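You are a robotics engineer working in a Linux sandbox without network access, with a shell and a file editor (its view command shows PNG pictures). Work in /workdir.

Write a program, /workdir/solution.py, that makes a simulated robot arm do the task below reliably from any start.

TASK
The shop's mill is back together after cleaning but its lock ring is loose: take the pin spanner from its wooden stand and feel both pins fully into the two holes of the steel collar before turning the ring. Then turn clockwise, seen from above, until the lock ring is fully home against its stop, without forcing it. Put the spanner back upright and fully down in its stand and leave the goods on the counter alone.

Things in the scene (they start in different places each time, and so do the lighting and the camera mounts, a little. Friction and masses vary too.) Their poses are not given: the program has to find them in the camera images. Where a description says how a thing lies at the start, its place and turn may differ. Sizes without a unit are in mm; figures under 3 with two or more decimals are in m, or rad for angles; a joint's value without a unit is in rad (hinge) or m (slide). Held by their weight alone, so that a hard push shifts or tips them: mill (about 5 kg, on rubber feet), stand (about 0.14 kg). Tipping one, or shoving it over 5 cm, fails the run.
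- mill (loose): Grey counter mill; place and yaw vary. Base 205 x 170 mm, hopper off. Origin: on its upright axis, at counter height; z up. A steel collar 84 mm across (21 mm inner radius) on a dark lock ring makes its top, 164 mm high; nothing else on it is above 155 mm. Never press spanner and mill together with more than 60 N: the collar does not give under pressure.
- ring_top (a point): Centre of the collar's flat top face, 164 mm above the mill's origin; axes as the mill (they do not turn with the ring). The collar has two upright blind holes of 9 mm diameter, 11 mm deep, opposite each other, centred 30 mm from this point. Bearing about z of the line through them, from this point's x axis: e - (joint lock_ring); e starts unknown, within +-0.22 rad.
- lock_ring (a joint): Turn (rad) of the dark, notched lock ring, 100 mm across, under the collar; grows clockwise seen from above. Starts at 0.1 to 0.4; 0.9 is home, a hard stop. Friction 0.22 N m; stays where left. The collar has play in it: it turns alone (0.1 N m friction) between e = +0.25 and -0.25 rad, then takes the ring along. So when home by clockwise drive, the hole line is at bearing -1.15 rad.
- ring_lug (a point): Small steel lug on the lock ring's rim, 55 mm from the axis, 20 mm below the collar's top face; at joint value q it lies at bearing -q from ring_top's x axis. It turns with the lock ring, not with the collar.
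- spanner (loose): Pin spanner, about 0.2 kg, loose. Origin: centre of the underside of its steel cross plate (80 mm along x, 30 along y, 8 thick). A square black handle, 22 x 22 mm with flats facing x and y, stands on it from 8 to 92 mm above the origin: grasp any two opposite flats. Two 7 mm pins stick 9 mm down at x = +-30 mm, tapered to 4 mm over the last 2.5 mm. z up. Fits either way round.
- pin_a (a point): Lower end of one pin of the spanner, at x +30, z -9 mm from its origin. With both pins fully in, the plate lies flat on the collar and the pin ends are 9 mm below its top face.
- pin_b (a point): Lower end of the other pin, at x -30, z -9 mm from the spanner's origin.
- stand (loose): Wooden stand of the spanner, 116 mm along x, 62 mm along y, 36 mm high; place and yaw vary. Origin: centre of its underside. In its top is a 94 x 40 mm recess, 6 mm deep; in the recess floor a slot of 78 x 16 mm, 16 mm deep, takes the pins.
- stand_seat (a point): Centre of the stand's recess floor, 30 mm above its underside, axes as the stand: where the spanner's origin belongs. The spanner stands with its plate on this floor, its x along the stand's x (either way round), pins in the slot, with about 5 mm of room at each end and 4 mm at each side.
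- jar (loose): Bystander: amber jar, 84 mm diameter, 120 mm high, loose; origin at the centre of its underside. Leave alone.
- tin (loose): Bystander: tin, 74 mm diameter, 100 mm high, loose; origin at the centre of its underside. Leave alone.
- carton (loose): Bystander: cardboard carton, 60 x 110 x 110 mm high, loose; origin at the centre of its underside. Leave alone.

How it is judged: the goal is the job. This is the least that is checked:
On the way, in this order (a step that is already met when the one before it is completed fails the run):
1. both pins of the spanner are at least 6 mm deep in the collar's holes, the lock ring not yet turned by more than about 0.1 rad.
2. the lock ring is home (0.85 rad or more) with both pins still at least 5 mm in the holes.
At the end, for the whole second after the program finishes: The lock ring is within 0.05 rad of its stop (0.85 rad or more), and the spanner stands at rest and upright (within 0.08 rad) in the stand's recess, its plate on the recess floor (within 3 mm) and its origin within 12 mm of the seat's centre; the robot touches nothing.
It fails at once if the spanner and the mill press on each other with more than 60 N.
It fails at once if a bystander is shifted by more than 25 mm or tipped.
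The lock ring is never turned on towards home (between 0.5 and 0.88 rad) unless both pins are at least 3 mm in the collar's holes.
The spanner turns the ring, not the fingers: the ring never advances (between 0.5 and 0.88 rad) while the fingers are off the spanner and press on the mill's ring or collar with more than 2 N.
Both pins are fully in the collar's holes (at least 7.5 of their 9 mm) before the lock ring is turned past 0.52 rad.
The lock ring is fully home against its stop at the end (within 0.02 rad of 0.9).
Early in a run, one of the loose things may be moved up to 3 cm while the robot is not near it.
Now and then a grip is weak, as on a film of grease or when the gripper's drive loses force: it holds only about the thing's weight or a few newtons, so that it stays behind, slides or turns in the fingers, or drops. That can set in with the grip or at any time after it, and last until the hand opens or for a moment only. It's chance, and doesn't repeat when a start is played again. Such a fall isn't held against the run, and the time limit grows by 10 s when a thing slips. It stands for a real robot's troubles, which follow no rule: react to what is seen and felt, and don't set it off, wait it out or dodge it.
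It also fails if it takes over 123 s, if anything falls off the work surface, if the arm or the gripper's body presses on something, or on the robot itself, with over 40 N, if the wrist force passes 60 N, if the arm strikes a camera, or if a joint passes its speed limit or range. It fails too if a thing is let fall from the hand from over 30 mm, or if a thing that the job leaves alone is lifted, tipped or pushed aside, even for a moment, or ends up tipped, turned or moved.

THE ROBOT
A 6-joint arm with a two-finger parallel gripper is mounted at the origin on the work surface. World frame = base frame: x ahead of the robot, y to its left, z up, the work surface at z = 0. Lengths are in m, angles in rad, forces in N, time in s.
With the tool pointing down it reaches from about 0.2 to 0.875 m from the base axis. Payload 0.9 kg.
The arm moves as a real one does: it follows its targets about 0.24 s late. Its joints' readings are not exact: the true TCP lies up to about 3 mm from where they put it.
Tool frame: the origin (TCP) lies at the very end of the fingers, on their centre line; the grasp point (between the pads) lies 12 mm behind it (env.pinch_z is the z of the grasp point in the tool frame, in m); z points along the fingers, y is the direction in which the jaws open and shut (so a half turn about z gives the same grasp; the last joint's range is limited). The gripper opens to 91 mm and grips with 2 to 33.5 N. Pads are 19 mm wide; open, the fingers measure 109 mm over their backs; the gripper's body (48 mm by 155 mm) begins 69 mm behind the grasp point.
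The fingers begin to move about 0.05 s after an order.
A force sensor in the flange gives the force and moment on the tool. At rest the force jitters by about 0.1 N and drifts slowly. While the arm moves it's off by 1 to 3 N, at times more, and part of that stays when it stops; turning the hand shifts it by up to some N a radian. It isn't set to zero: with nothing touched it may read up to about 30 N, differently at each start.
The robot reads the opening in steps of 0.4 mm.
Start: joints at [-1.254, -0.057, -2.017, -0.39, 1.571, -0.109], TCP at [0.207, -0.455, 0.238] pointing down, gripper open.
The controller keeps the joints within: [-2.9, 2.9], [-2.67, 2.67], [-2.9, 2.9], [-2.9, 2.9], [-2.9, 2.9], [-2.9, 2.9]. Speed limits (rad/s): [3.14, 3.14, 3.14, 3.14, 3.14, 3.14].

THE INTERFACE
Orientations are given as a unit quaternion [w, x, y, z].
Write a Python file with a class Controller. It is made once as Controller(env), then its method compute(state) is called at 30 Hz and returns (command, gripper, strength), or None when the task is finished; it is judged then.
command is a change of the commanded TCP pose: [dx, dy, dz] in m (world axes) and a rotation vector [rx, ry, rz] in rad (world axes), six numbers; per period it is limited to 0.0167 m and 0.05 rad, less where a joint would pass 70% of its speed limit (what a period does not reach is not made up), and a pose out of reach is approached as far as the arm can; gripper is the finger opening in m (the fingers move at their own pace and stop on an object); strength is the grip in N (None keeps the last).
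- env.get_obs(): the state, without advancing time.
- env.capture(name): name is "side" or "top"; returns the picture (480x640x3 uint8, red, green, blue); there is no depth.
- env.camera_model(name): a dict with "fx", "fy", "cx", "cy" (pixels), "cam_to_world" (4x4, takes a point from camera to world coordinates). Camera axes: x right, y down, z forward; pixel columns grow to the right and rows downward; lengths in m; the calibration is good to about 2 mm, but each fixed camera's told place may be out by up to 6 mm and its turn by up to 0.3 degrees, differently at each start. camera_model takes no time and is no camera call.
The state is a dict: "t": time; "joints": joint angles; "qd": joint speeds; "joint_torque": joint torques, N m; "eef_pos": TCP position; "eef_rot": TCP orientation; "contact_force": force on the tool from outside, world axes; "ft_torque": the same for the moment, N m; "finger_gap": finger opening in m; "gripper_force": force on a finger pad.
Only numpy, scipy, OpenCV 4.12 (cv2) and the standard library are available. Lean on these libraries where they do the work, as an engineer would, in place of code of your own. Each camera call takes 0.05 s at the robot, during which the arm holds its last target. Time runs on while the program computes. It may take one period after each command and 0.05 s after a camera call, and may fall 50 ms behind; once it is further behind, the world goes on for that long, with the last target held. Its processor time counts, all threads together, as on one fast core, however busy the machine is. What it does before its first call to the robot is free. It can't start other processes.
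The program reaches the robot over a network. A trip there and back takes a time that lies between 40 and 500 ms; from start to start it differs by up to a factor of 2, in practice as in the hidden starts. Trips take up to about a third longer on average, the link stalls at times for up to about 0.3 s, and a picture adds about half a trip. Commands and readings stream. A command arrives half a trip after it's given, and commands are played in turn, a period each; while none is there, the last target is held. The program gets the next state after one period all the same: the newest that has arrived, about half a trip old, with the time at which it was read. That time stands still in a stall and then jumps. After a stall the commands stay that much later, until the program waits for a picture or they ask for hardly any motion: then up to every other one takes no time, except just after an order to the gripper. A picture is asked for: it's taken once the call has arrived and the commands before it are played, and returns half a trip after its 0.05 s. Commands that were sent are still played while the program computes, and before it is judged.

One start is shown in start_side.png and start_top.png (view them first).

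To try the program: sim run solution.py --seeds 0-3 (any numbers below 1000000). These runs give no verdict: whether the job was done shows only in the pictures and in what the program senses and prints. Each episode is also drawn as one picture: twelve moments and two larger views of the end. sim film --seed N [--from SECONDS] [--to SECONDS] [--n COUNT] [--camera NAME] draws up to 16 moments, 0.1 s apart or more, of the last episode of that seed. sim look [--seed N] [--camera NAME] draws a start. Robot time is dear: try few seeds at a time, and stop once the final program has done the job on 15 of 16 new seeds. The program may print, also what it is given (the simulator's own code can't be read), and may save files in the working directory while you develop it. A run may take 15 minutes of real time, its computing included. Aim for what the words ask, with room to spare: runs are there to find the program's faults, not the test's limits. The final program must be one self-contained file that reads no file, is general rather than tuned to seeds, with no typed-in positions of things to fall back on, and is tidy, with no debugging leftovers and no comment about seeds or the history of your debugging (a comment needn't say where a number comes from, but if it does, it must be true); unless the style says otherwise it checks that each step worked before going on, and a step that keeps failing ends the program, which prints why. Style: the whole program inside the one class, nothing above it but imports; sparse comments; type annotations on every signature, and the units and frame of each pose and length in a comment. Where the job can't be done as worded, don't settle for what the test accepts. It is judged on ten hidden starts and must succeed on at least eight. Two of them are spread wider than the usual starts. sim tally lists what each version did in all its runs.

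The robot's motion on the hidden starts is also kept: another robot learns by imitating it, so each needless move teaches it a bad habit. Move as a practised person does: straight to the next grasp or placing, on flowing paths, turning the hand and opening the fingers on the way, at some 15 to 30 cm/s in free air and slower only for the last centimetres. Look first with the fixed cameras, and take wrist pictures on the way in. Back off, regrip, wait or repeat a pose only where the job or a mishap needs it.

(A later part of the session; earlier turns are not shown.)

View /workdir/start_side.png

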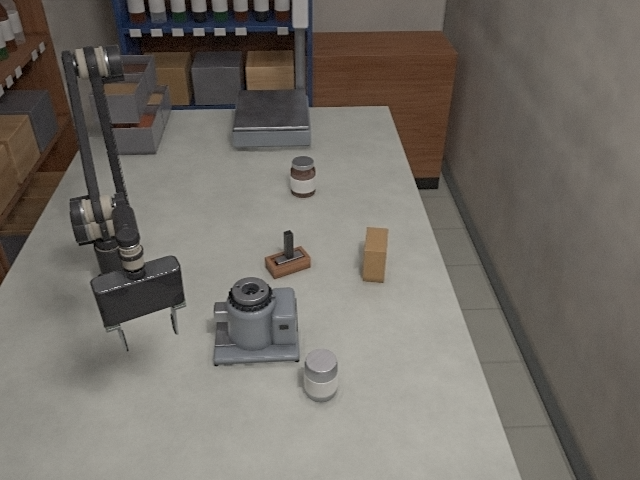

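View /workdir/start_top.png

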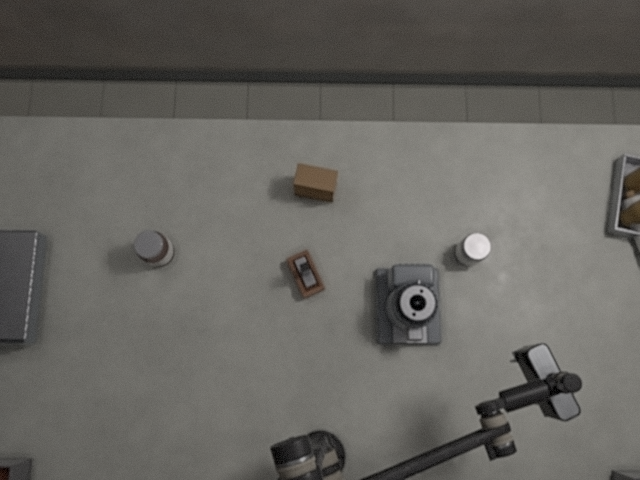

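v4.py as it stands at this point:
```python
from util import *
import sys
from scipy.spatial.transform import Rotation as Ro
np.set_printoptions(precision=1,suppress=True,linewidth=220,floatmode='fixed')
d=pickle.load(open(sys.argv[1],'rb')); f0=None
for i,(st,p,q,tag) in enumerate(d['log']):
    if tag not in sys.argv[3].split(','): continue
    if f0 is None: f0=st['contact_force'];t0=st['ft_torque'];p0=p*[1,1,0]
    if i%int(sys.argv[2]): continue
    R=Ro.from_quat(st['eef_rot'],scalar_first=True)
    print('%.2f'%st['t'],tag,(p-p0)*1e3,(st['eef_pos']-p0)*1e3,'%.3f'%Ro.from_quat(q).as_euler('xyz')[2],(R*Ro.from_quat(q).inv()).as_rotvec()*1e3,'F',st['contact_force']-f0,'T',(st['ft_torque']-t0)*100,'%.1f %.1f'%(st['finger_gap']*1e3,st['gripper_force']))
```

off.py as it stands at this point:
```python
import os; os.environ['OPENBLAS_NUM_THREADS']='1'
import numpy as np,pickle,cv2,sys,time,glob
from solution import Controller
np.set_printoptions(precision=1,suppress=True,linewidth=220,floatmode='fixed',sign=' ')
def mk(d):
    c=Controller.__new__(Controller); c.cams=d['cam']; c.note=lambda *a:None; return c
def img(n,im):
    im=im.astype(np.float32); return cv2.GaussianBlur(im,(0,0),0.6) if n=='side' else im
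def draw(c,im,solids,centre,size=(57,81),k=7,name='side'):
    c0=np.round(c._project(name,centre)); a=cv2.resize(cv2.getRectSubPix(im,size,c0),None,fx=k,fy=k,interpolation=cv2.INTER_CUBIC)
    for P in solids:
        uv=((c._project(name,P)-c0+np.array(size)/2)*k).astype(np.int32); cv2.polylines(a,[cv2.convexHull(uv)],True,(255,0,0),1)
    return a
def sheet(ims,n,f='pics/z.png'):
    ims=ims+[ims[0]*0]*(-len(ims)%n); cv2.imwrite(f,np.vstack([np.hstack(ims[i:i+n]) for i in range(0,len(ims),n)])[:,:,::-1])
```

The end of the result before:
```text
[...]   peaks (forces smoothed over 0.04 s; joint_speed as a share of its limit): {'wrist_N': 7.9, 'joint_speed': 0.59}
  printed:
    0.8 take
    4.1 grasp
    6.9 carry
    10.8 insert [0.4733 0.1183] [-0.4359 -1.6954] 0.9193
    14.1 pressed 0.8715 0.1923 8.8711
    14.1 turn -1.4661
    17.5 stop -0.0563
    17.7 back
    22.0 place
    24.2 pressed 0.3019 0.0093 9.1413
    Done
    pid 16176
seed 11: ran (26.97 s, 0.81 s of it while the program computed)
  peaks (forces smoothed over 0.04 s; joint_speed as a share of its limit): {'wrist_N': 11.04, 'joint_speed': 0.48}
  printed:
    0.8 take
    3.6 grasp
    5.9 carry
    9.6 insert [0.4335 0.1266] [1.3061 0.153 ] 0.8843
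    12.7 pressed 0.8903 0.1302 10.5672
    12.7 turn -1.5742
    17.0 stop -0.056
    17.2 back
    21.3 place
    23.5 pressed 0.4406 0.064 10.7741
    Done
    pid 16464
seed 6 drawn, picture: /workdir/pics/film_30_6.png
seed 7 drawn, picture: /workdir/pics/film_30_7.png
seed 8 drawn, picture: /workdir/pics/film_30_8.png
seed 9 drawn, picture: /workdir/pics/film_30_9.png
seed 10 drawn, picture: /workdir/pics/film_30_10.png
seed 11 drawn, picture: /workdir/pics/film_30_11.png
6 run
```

```bash
cd /workdir; python3 v4.py data/r_14765.pkl 5 insert,search,dip; python3 v4.py data/r_16464.pkl 5 turn,stop
cat > t2.py <<'E'
from off import *
from scipy.spatial.transform import Rotation as Ro
ims=[]
for f in sys.argv[1:]:
    d=pickle.load(open(f'data/r_{f}.pkl','rb')); c=mk(d); P=d['pics']
    t,n,im,o,v=[p for p in P if p[0]=='carry' and p[1]=='side'][0]
    c.state=o; c.held=v['held']; S=img(n,im)
    seen=c._side_collar(S,v['collar']+np.r_[v['side_shift'],0])
    hid=c._placed(c._collar_shape()[1:2],(*seen,0),c._yaw(0)); sh=v['shift']+seen-v['collar'][:2]
    off,q,m=c._see_held(S,sh,hid)
    ims.append(draw(c,im,m(off),o['eef_pos']+np.r_[sh,-0.03]))
    aim=v['collar'][:2]-v['shift']; tr=[]
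    for st,p,qq,tag in d['log']:
        if tag!='turn': continue
        pos,rot=c._hand(st); tr.append((*(pos+rot.apply([0,0,-v['held'][1]-0.005]))[:2],rot.as_euler('xyz')[2]))
    if not tr: print(f,'off',off*1e3); continue
    tr=np.array(tr); a=tr[0,2]-tr[:,2]
    print(f,'pos',aim*1e3,'yaw %.2f'%tr[0,2],'shift',v['shift']*1e3,'side',(seen-v['collar'][:2])*1e3,'off',off*1e3,'truth-topaim',(tr[(a>.08)&(a<.25),:2].mean(0)-aim)*1e3,(tr[a>a.max()-.1,:2].mean(0)-aim)*1e3)
sheet(ims,4)
E
python3 t2.py 11380 14765 14769 14770 14775 16176 16464
```

View /workdir/pics/z.png

```text
10.48 insert [  0.0   0.0 265.9] [  0.0  -0.1 266.1] -0.649 [ 0.2 -0.3 -0.2] F [0.0 0.0 0.0] T [0.0 0.0 0.0] 22.2 33.1
10.72 insert [  0.6  -0.1 256.6] [  0.0  -0.1 266.1] -0.649 [ 0.1 -0.4 -0.1] F [-0.1 -0.2  0.2] T [ 0.3  0.3 -0.3] 22.2 33.1
10.89 insert [  1.8  -0.3 238.0] [ -0.0  -0.0 266.0] -0.649 [ 0.1 -0.3 -0.1] F [-0.0 -0.1  0.1] T [-0.2 -0.1  0.6] 22.2 33.1
11.04 insert [  2.6  -0.4 225.5] [  0.0  -0.0 265.7] -0.649 [ 0.1 -0.5 -0.1] F [-0.2 -0.1  0.8] T [-0.1  0.5  0.4] 22.2 33.1
11.22 insert [  2.6  -0.4 224.2] [  0.6   0.1 259.1] -0.649 [ 0.3 -1.1 -0.1] F [ 1.1 -0.3  1.1] T [-1.2 -1.0  0.7] 22.2 33.1
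11.32 insert [  2.6  -0.4 222.9] [  0.9   0.2 250.3] -0.649 [ 0.0 -0.2  0.0] F [-0.1 -0.2  0.1] T [-0.5 -0.7  0.0] 22.2 33.1
11.56 insert [  2.6  -0.4 221.5] [  1.7   0.0 229.9] -0.649 [-0.4  1.6  0.6] F [ 0.3 -0.3  0.3] T [-0.2 -1.2  0.7] 22.2 33.1
11.69 insert [  2.6  -0.4 220.2] [  2.3  -0.2 226.1] -0.649 [-0.1  0.3  0.3] F [ 1.2 -0.7  0.2] T [-1.0 -0.7  0.7] 22.2 33.1
11.87 insert [  2.6  -0.4 218.9] [  2.6  -0.4 223.8] -0.649 [ 0.1 -0.3 -0.0] F [ 0.7 -0.2 -0.1] T [-0.2 -1.0  0.2] 22.2 33.1
12.05 insert [  2.6  -0.4 217.5] [  2.6  -0.5 222.1] -0.649 [ 0.0 -0.3 -0.2] F [ 0.1 -0.0  0.1] T [ 0.4  0.1 -0.3] 22.2 33.1
12.21 insert [  2.6  -0.4 216.2] [  3.1  -0.4 221.6] -0.649 [ 0.5 -2.3 -0.2] F [-0.3 -0.5  2.5] T [-3.1  7.8  0.5] 22.2 33.1
12.38 insert [  2.6  -0.4 214.9] [  3.7  -0.2 221.5] -0.649 [ 1.1 -5.0 -0.7] F [-0.9 -0.9  5.9] T [-6.8 21.9  0.7] 22.2 33.1
12.49 insert [  2.6  -0.4 214.9] [  4.1  -0.2 221.3] -0.649 [ 1.3 -6.7 -1.1] F [-1.0 -0.7  8.4] T [-8.9 31.2  0.9] 22.2 33.1
12.72 insert [  2.6  -0.4 214.9] [  4.7  -0.0 221.3] -0.649 [ 1.8 -9.4 -1.7] F [-1.6 -0.8  9.9] T [-10.5  36.8   1.3] 22.2 33.1
12.88 insert [  2.5  -0.4 214.9] [  5.2   0.0 221.3] -0.649 [  2.1 -11.5  -1.9] F [-1.8 -0.7 11.1] T [-11.6  42.9   0.7] 22.2 33.1
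13.05 insert [  2.4  -0.4 214.9] [  5.7   0.1 221.2] -0.649 [  2.5 -13.7  -2.1] F [-1.4 -0.7 12.2] T [-12.5  47.0   0.3] 22.2 33.1
13.22 search [  2.6  -0.4 220.4] [  5.8   0.1 221.2] -0.649 [  2.7 -14.3  -2.1] F [-1.6 -0.6 12.5] T [-12.9  47.5   0.9] 22.2 33.1
13.38 search [  2.6  -0.4 220.4] [  5.8   0.1 221.2] -0.649 [  2.7 -14.5  -2.1] F [-1.8 -0.8 12.5] T [-12.6  49.6   0.8] 22.2 33.1
13.54 search [  2.8  -0.3 220.4] [  5.5   0.1 221.3] -0.649 [  2.7 -12.9  -1.9] F [-0.3 -0.5 11.0] T [-4.0 13.5  1.9] 22.2 33.1
13.72 search [  2.5   0.2 220.4] [  4.6  -0.1 221.4] -0.649 [ 2.4 -7.4 -1.5] F [ 1.4 -0.3  7.5] T [ 14.0 -21.3   1.3] 22.2 33.1
13.87 search [  1.8   0.1 220.4] [  4.3  -0.2 221.4] -0.649 [ 1.9 -5.7 -1.1] F [ 1.5 -0.2  7.3] T [ 12.6 -21.0   1.1] 22.2 33.1
14.06 search [  1.4  -0.7 220.4] [  4.2  -0.2 221.4] -0.649 [ 1.7 -4.8 -1.0] F [ 1.5 -0.1  6.9] T [ 13.3 -22.7   1.2] 22.2 33.1
14.22 search [  1.8  -1.6 220.4] [  4.1  -0.2 221.4] -0.649 [ 1.6 -4.5 -0.9] F [1.4 0.2 7.2] T [ 12.4 -22.4   1.2] 22.2 33.1
14.38 search [  2.6  -2.1 220.4] [  3.3  -0.5 221.4] -0.649 [ 1.2 -3.1 -0.9] F [1.2 0.1 6.5] T [ 10.7 -21.6   1.3] 22.2 33.1
14.54 search [  3.6  -2.1 220.4] [  2.5  -0.7 221.3] -0.649 [ 0.8 -2.6 -0.8] F [1.5 0.2 7.1] T [ 10.6 -22.5   1.1] 22.2 33.1
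14.59 search [  4.5  -1.4 220.4] [  2.3  -0.7 221.3] -0.649 [ 0.7 -2.5 -0.7] F [1.7 0.4 7.5] T [ 10.8 -24.6   0.9] 22.2 33.1
14.88 search [  5.0  -0.5 220.4] [  2.2  -0.8 221.3] -0.649 [ 0.8 -2.5  0.2] F [1.7 0.3 7.3] T [ 14.1 -24.3   0.2] 22.2 33.1
15.05 search [  5.0   0.6 220.4] [  2.2  -0.9 221.3] -0.649 [ 1.0 -2.4  0.3] F [1.4 0.6 7.5] T [ 24.0 -23.0   0.1] 22.2 33.1
15.22 search [  4.5   1.6 220.4] [  2.3  -0.9 221.3] -0.649 [ 1.0 -2.2  0.2] F [1.2 0.6 7.8] T [ 19.5 -11.1  -0.4] 22.2 33.1
15.38 search [  3.6   2.3 220.4] [  2.8  -0.8 221.2] -0.649 [ 0.7 -1.5 -0.6] F [-1.0  0.6  9.0] T [ 0.9 27.7  0.4] 22.2 33.1
15.54 search [  2.6   2.6 220.4] [  3.6  -0.7 221.3] -0.649 [ 0.2 -1.6 -1.1] F [-1.2 -0.2  9.1] T [-5.9 29.7 -0.1] 22.2 33.1
15.70 search [  1.5   2.5 220.4] [  4.0  -0.6 221.3] -0.649 [-1.5 -2.1 -1.8] F [-1.3  0.0  9.2] T [-8.1 30.9 -0.9] 22.2 33.1
15.87 search [  0.5   2.1 220.4] [  4.1  -0.4 221.3] -0.649 [-4.8 -2.9 -2.0] F [-0.6 -0.6  8.7] T [-7.3 26.4 -0.1] 22.2 33.1
16.02 search [ -0.3   1.3 220.4] [  4.0  -0.4 221.3] -0.649 [-5.9 -3.2 -2.0] F [-0.5 -0.6  8.7] T [-6.1 21.6  0.0] 22.2 33.1
16.21 search [ -0.8   0.3 220.4] [  4.0  -0.3 221.3] -0.649 [-6.0 -3.2 -2.0] F [-0.2 -0.4  8.5] T [-7.7 18.7  0.1] 22.2 33.1
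16.37 search [ -1.0  -0.8 220.4] [  3.5  -0.3 221.4] -0.649 [-5.9 -3.4 -2.5] F [ 1.6 -0.4  7.5] T [  3.7 -21.0   0.8] 22.2 33.1
16.53 search [ -0.8  -1.9 220.4] [  2.4  -0.4 221.3] -0.649 [-5.2 -2.9 -2.6] F [ 1.7 -0.4  7.8] T [  5.0 -23.9   1.3] 22.2 33.1
16.67 search [ -0.3  -2.9 220.4] [  1.5  -0.4 221.2] -0.649 [-4.5 -2.6 -2.6] F [ 2.1 -0.2  7.1] T [  5.7 -28.5   0.2] 22.2 33.1
16.88 dip [ -0.2   0.4 220.2] [ -0.5   0.6 220.5] -0.649 [-2.6 -0.8 -1.7] F [1.4 1.2 6.7] T [  5.1 -31.9  -1.7] 22.2 33.1
17.05 dip [ -0.2   0.4 220.2] [ -1.2   0.8 220.3] -0.649 [0.3 0.0 0.9] F [1.5 0.5 6.2] T [  7.5 -43.6   0.5] 22.2 33.1
17.19 dip [ -0.1   0.4 220.2] [ -1.3   0.3 220.5] -0.649 [3.0 0.2 3.1] F [1.4 2.0 6.2] T [ 39.5 -39.0   0.1] 22.2 33.1
17.32 dip [ -0.1   0.5 220.2] [ -1.1  -0.3 220.7] -0.649 [3.9 0.1 0.2] F [-0.0  3.3  7.0] T [ 62.8 -14.3  -3.7] 22.2 33.1
17.54 dip [ -0.1   0.6 220.2] [ -0.9  -0.6 220.8] -0.649 [4.8 0.0 0.3] F [0.2 3.0 7.9] T [ 61.1 -10.1  -4.7] 22.2 33.1
12.93 turn [ -0.2   0.0 212.2] [  1.6   0.2 212.8] -0.479 [ 1.4 -6.3 25.5] F [0.1 0.1 0.4] T [-1.8  0.5 -0.5] 21.8 33.5
13.08 turn [ -0.5   0.1 212.2] [  1.6   0.2 212.7] -0.546 [ 1.0 -6.5 92.3] F [-0.0  0.0  0.7] T [-2.7  0.8 -2.0] 21.8 33.5
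13.24 turn [ -0.7   0.1 212.2] [  1.4   0.2 212.8] -0.644 [  0.7  -6.1 189.7] F [ 3.1  0.6 -1.2] T [ 12.2 -70.5   6.3] 21.8 33.5
13.40 turn [ -0.8   0.2 212.2] [  1.1   0.2 212.8] -0.744 [  0.6  -5.2 270.5] F [ 6.2  1.5 -4.0] T [  33.6 -126.9   13.4] 21.8 33.5
13.59 turn [ -0.8   0.3 212.2] [  0.7   0.4 212.8] -0.844 [  1.0  -4.3 311.0] F [ 6.8  1.6 -4.5] T [  49.4 -161.6   13.9] 21.8 33.5
13.76 turn [ -0.7   0.4 212.2] [  0.6   0.6 212.9] -0.944 [  1.5  -4.2 326.9] F [ 7.7  2.3 -5.7] T [  58.5 -180.3   14.6] 21.8 33.5
13.86 turn [ -0.6   0.5 212.2] [  0.6   0.8 212.9] -1.044 [  1.7  -4.3 370.0] F [ 8.8  2.4 -6.7] T [  63.1 -190.2   13.9] 21.8 33.5
14.07 turn [ -0.5   0.7 212.2] [  0.6   1.1 212.9] -1.144 [  2.3  -4.4 342.1] F [ 8.6  2.7 -6.3] T [  73.2 -210.1   13.8] 21.8 33.5
14.25 turn [ -0.4   0.9 212.2] [  0.6   1.4 213.0] -1.244 [  2.9  -4.8 338.8] F [11.2  3.5 -8.7] T [  90.5 -267.7   27.7] 21.8 33.6
14.41 turn [ -0.1   1.1 212.2] [  0.7   1.6 213.0] -1.344 [  3.2  -5.3 343.9] F [ 12.0   3.6 -10.4] T [  99.6 -305.1   27.0] 21.8 33.6
14.57 turn [  0.3   1.4 212.2] [  0.6   1.7 213.0] -1.443 [  3.1  -5.4 343.1] F [ 12.5   2.6 -10.1] T [  96.7 -309.6   27.0] 21.8 33.6
14.76 turn [  0.6   1.6 212.2] [  0.7   1.9 213.0] -1.510 [  3.2  -5.6 300.2] F [ 11.8   4.1 -10.7] T [  96.4 -311.7   26.2] 21.8 33.6
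14.89 turn [  1.0   1.8 212.2] [  1.0   2.0 213.0] -1.547 [  3.3  -5.8 256.2] F [ 12.0   4.2 -10.6] T [  94.0 -314.6   25.6] 21.8 33.6
15.07 turn [  1.3   2.1 212.2] [  1.5   2.2 213.1] -1.566 [  3.5  -6.5 168.0] F [ 12.0   3.1 -10.7] T [  88.3 -320.9   24.6] 21.8 33.6
15.11 turn [  1.7   2.3 212.2] [  1.6   2.3 213.1] -1.576 [  3.5  -6.6 160.8] F [ 12.5   3.1 -10.9] T [  87.2 -320.8   23.5] 21.8 33.6
15.39 turn [  2.1   2.5 212.2] [  2.3   2.4 213.1] -1.585 [ 3.4 -6.5 65.5] F [ 11.5   3.4 -11.3] T [  77.0 -320.0   21.9] 21.8 33.6
15.53 turn [  2.4   2.7 212.2] [  2.5   2.5 213.0] -1.593 [ 3.1 -6.1 49.8] F [ 12.0   2.8 -10.9] T [  74.2 -318.2   21.3] 21.8 33.6
15.74 turn [  2.8   2.9 212.2] [  2.7   2.5 213.0] -1.601 [ 2.6 -5.6 38.4] F [ 12.0   2.3 -10.4] T [  68.9 -317.0   21.4] 21.8 33.6
15.92 turn [  3.1   3.0 212.2] [  2.9   2.6 213.0] -1.610 [ 2.1 -5.0 35.8] F [10.5  1.8 -9.6] T [  60.9 -287.5   20.4] 21.8 33.5
16.07 turn [  3.4   3.2 212.2] [  3.1   2.6 212.9] -1.618 [ 1.7 -4.8 36.0] F [ 9.1  1.5 -8.3] T [  50.9 -248.9   19.9] 21.8 33.5
16.26 turn [  3.6   3.3 212.2] [  3.3   2.7 212.9] -1.626 [ 1.0 -3.9 33.0] F [ 8.5  0.9 -7.6] T [  44.5 -228.9   19.7] 21.8 33.5
16.41 turn [  3.8   3.4 212.2] [  3.4   2.7 212.9] -1.635 [ 0.4 -2.9 32.5] F [ 7.7  1.3 -6.0] T [  39.7 -214.4   19.6] 21.8 33.5
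16.57 turn [  3.9   3.5 212.2] [  3.5   2.8 212.8] -1.643 [-0.2 -2.3 31.8] F [ 6.3  0.1 -4.7] T [  29.0 -187.9   18.3] 21.8 33.5
16.75 turn [  3.9   3.6 212.2] [  3.6   2.8 212.8] -1.651 [-0.6 -1.9 31.0] F [ 4.7 -0.5 -3.1] T [  17.5 -158.1   18.5] 21.8 33.5
16.91 turn [  3.9   3.6 212.2] [  3.7   2.9 212.8] -1.660 [-0.9 -1.7 32.4] F [ 4.2 -0.4 -2.4] T [  12.3 -141.9   28.6] 21.8 33.5
17.07 stop [  4.0   3.7 212.2] [  3.8   2.9 212.8] -1.638 [-1.3 -1.6  4.7] F [ 3.2 -1.2 -2.1] T [   5.7 -129.9   49.4] 21.8 33.5
Traceback (most recent call last):
  File "/workdir/t2.py", line 8, in <module>
    seen=c._side_collar(S,v['collar']+np.r_[v['side_shift'],0])
                                            ~^^^^^^^^^^^^^^
KeyError: 'side_shift'
```

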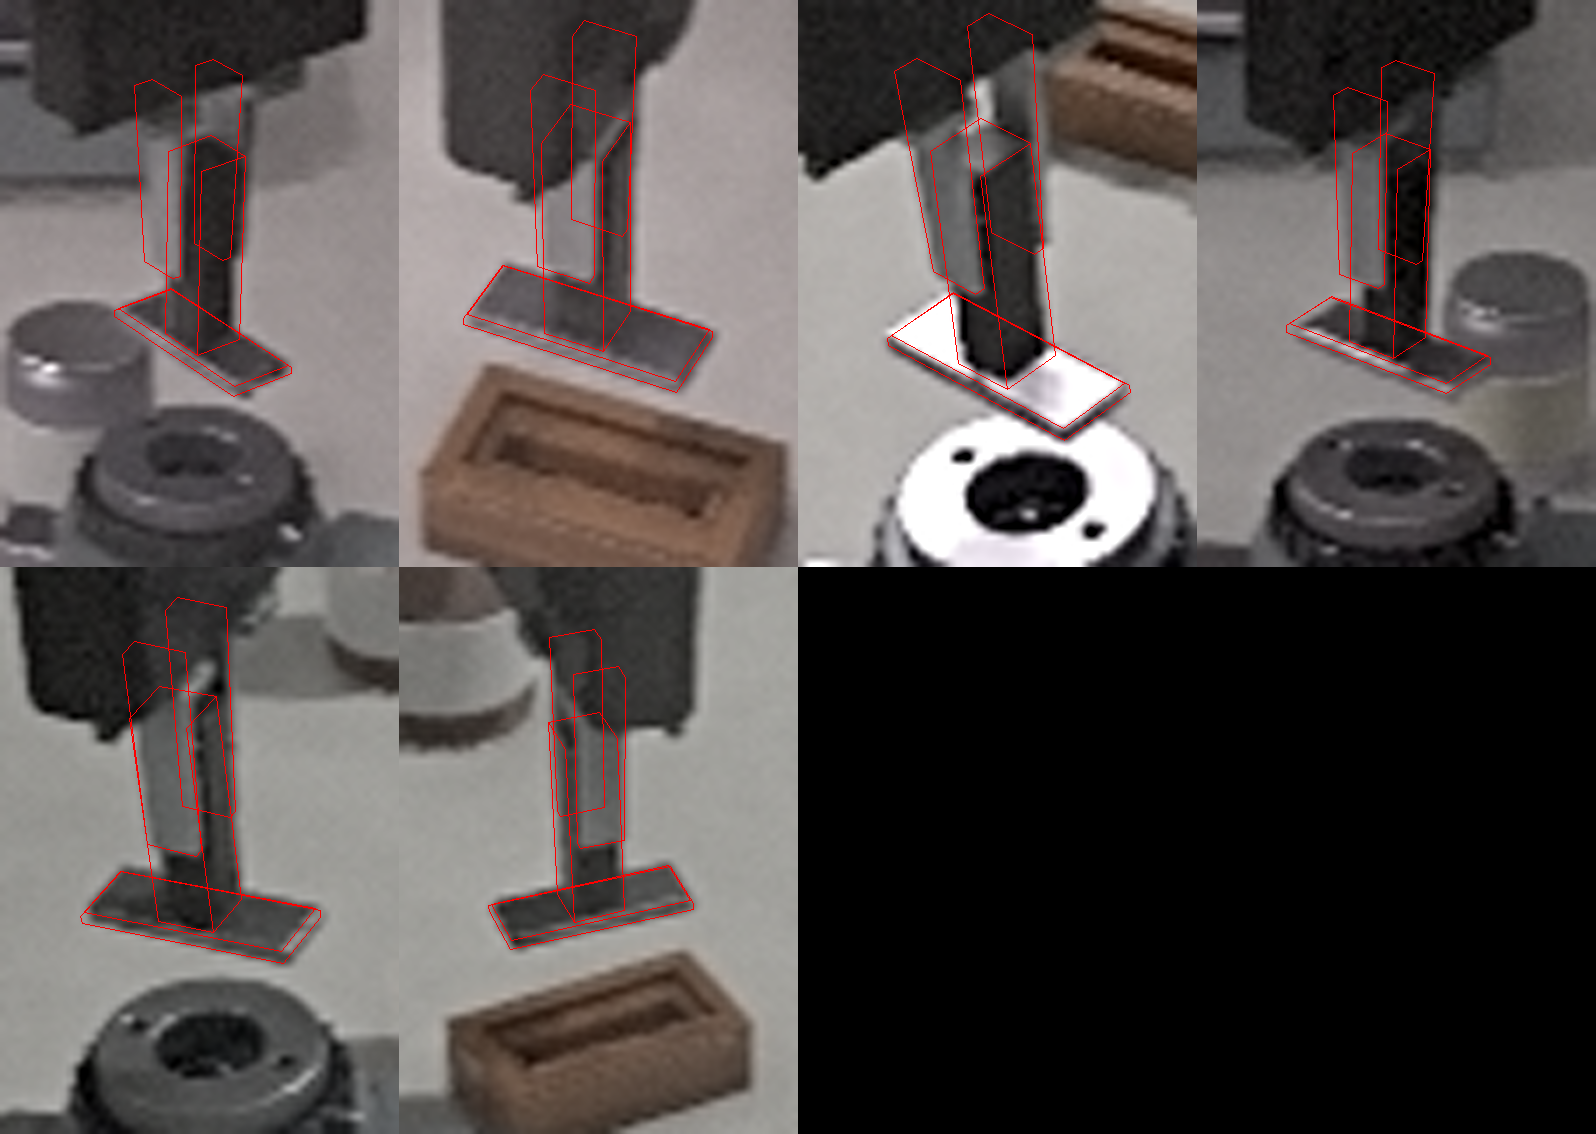

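```bash
cd /workdir; python3 - <<'E'
s=open('t2.py').read()
s=s.replace("np.r_[v['side_shift'],0]","np.r_[v.get('side_shift',(0,0)),0]")
s=s.replace("tr.append((*(pos+rot.apply([0,0,-v['held'][1]-0.005]))[:2],rot.as_euler('xyz')[2]))","""M=st['ft_torque']-M0; F=np.array([-M[1],M[0]])/.23; tr.append((*((pos+rot.apply([0,0,-v['held'][1]-0.005]))[:2]+F*0.0001),rot.as_euler('xyz')[2]))""")
s=s.replace("aim=v['collar']","M0=o['ft_torque']; aim=v['collar']")
s=s.replace("    print(f,'pos'","""    k=a>.1; A=np.zeros((k.sum(),2,3)); A[:,0,0]=A[:,1,1]=1; A[:,0,2]=-np.cos(tr[k,2]); A[:,1,2]=-np.sin(tr[k,2])
    w=np.linalg.lstsq(A.reshape(-1,3),(tr[k,:2]-aim).ravel(),rcond=None)[0]
    g=[p for p in P if p[0]=='grasp'][0][4]
    print('   C',w[:2]*1e3,'delta %.1f'%(w[2]*1e3),'at start',(w[:2]-w[2]*np.array([np.cos(tr[0,2]),np.sin(tr[0,2])]))*1e3,'stand',g['stand']*(1e3,1e3,1),g['shift']*1e3,'span %.2f'%a.max())
    print(f,'pos'""")
open('t2.py','w').write(s)
E
python3 t2.py 11380 11388 14765 14769 14770 14775 16176 16464
```

View /workdir/pics/z.png

```text
   C [ 2.5  0.1] delta 1.9 at start [ 1.4  1.6] stand [ 511.4 -249.1   -0.4] [-7.3 -0.1] span 0.26
11380 pos [ 540.7  220.3] yaw -0.93 shift [-4.2 -3.0] side [-0.9  1.8] off [-0.1 -2.6] truth-topaim [ 1.6  1.8] [ 1.7  1.8]
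   C [ 1.5 -0.9] delta 1.9 at start [-0.2 -0.0] stand [ 544.7  139.1    0.4] [-2.4 -1.7] span 0.52
11388 pos [405.9 -76.0] yaw -0.47 shift [-1.0 -0.4] side [-5.4  2.4] off [-0.5 -2.2] truth-topaim [-0.0  0.2] [ 0.3  0.7]
14765 off [-0.4 -0.6]
   C [ 0.6  0.8] delta 0.5 at start [ 0.2  1.0] stand [ 544.7  139.1    0.4] [-2.4 -1.8] span 0.97
14769 pos [405.6 -76.0] yaw -0.47 shift [-0.7 -0.3] side [-5.3  2.3] off [-0.8 -2.2] truth-topaim [ 0.6  0.6] [ 0.5  1.5]
   C [ 1.8  0.6] delta 2.8 at start [-1.0  0.7] stand [ 433.2 -236.0   -0.2] [-0.3 -3.2] span 0.87
14770 pos [ 459.4  213.1] yaw -0.06 shift [ 1.2 -3.5] side [ -1.3 -10.1] off [ 1.8  0.1] truth-topaim [-0.7  1.0] [-0.0  2.8]
   C [ 2.1  0.6] delta 1.4 at start [ 0.7  1.0] stand [ 522.4  241.1    0.5] [ 6.6  2.4] span 0.61
14775 pos [ 420.3 -238.5] yaw -0.32 shift [ 6.9  3.2] side [-12.3   1.4] off [-1.3 -1.9] truth-topaim [ 1.2  0.9] [ 1.0  1.9]
   C [ 2.4 -0.6] delta 1.6 at start [ 1.3  0.6] stand [ 433.0 -292.1    0.4] [-1.5  1.0] span 0.72
16176 pos [ 473.0  118.3] yaw -0.80 shift [-0.3 -1.6] side [-2.9 14.5] off [-0.4 -1.7] truth-topaim [ 1.4  0.7] [ 2.2  1.0]
   C [ 2.2 -0.6] delta 3.8 at start [-1.2  1.1] stand [ 401.5 -254.4   -0.4] [-6.7 -0.1] span 1.18
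16464 pos [ 434.5  126.6] yaw -0.45 shift [-6.9 -1.4] side [ 5.7  7.6] off [ 1.3  0.2] truth-topaim [-0.4  1.4] [ 2.4  3.3]
```

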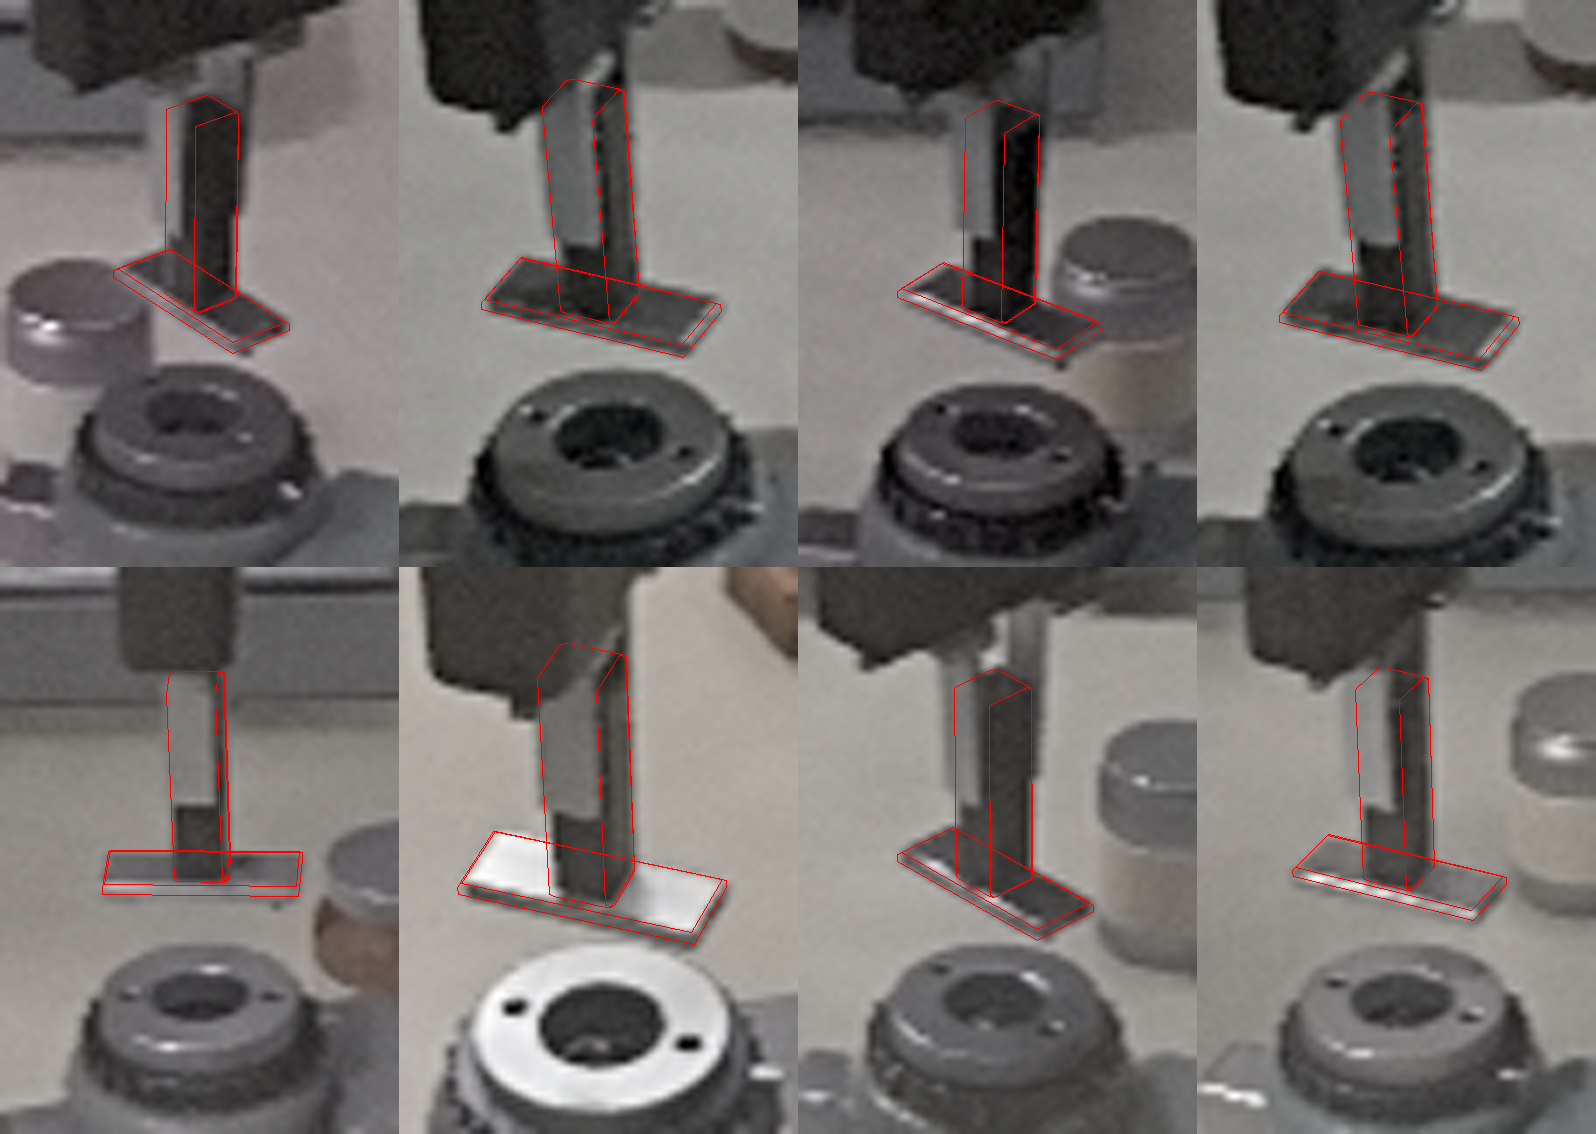

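```bash
cd /workdir; cat > t3.py <<'E'
from off import *
from scipy.spatial.transform import Rotation as Ro
ims=[]
for f in sys.argv[1:]:
    d=pickle.load(open(f'data/r_{f}.pkl','rb')); c=mk(d); P=d['pics']
    fits=[]; F=c._fit
    def spy(name,image,model,*a,**k):
        r=F(name,image,model,*a,**k); fits.append((name,model(r[0]))); return r
    c._fit=spy
    def show(im):
        n,L=fits[-1]; ce=np.vstack(L[-2:]).mean(0); im=cv2.convertScaleAbs(im,alpha=1.5)
        sz,k=((81,81),6) if len(L)==2 else ((54,54),9)
        ims.append(np.vstack([draw(c,im,[],ce,sz,k,n),draw(c,im,L[1:],ce,sz,k,n)]))
    c._find_stand(img('top',P[0][2])); show(P[0][2])
    t,n,im,o,v=[p for p in P if p[0]=='grasp' and p[1]=='top'][0]; c._find_mill(img(n,im)); show(im)
    t,n,im,o,v=[p for p in P if p[0]=='carry' and p[1]=='top'][0]; c.state=o; c._see_hand(img(n,im)); show(im)
    t,n,im,o,v=[p for p in P if p[0]=='carry' and p[1]=='side'][0]; c._side_collar(img(n,im),v['collar']); show(im)
sheet(ims,4)
E
python3 t3.py 14765 16464
```

View /workdir/pics/z.png

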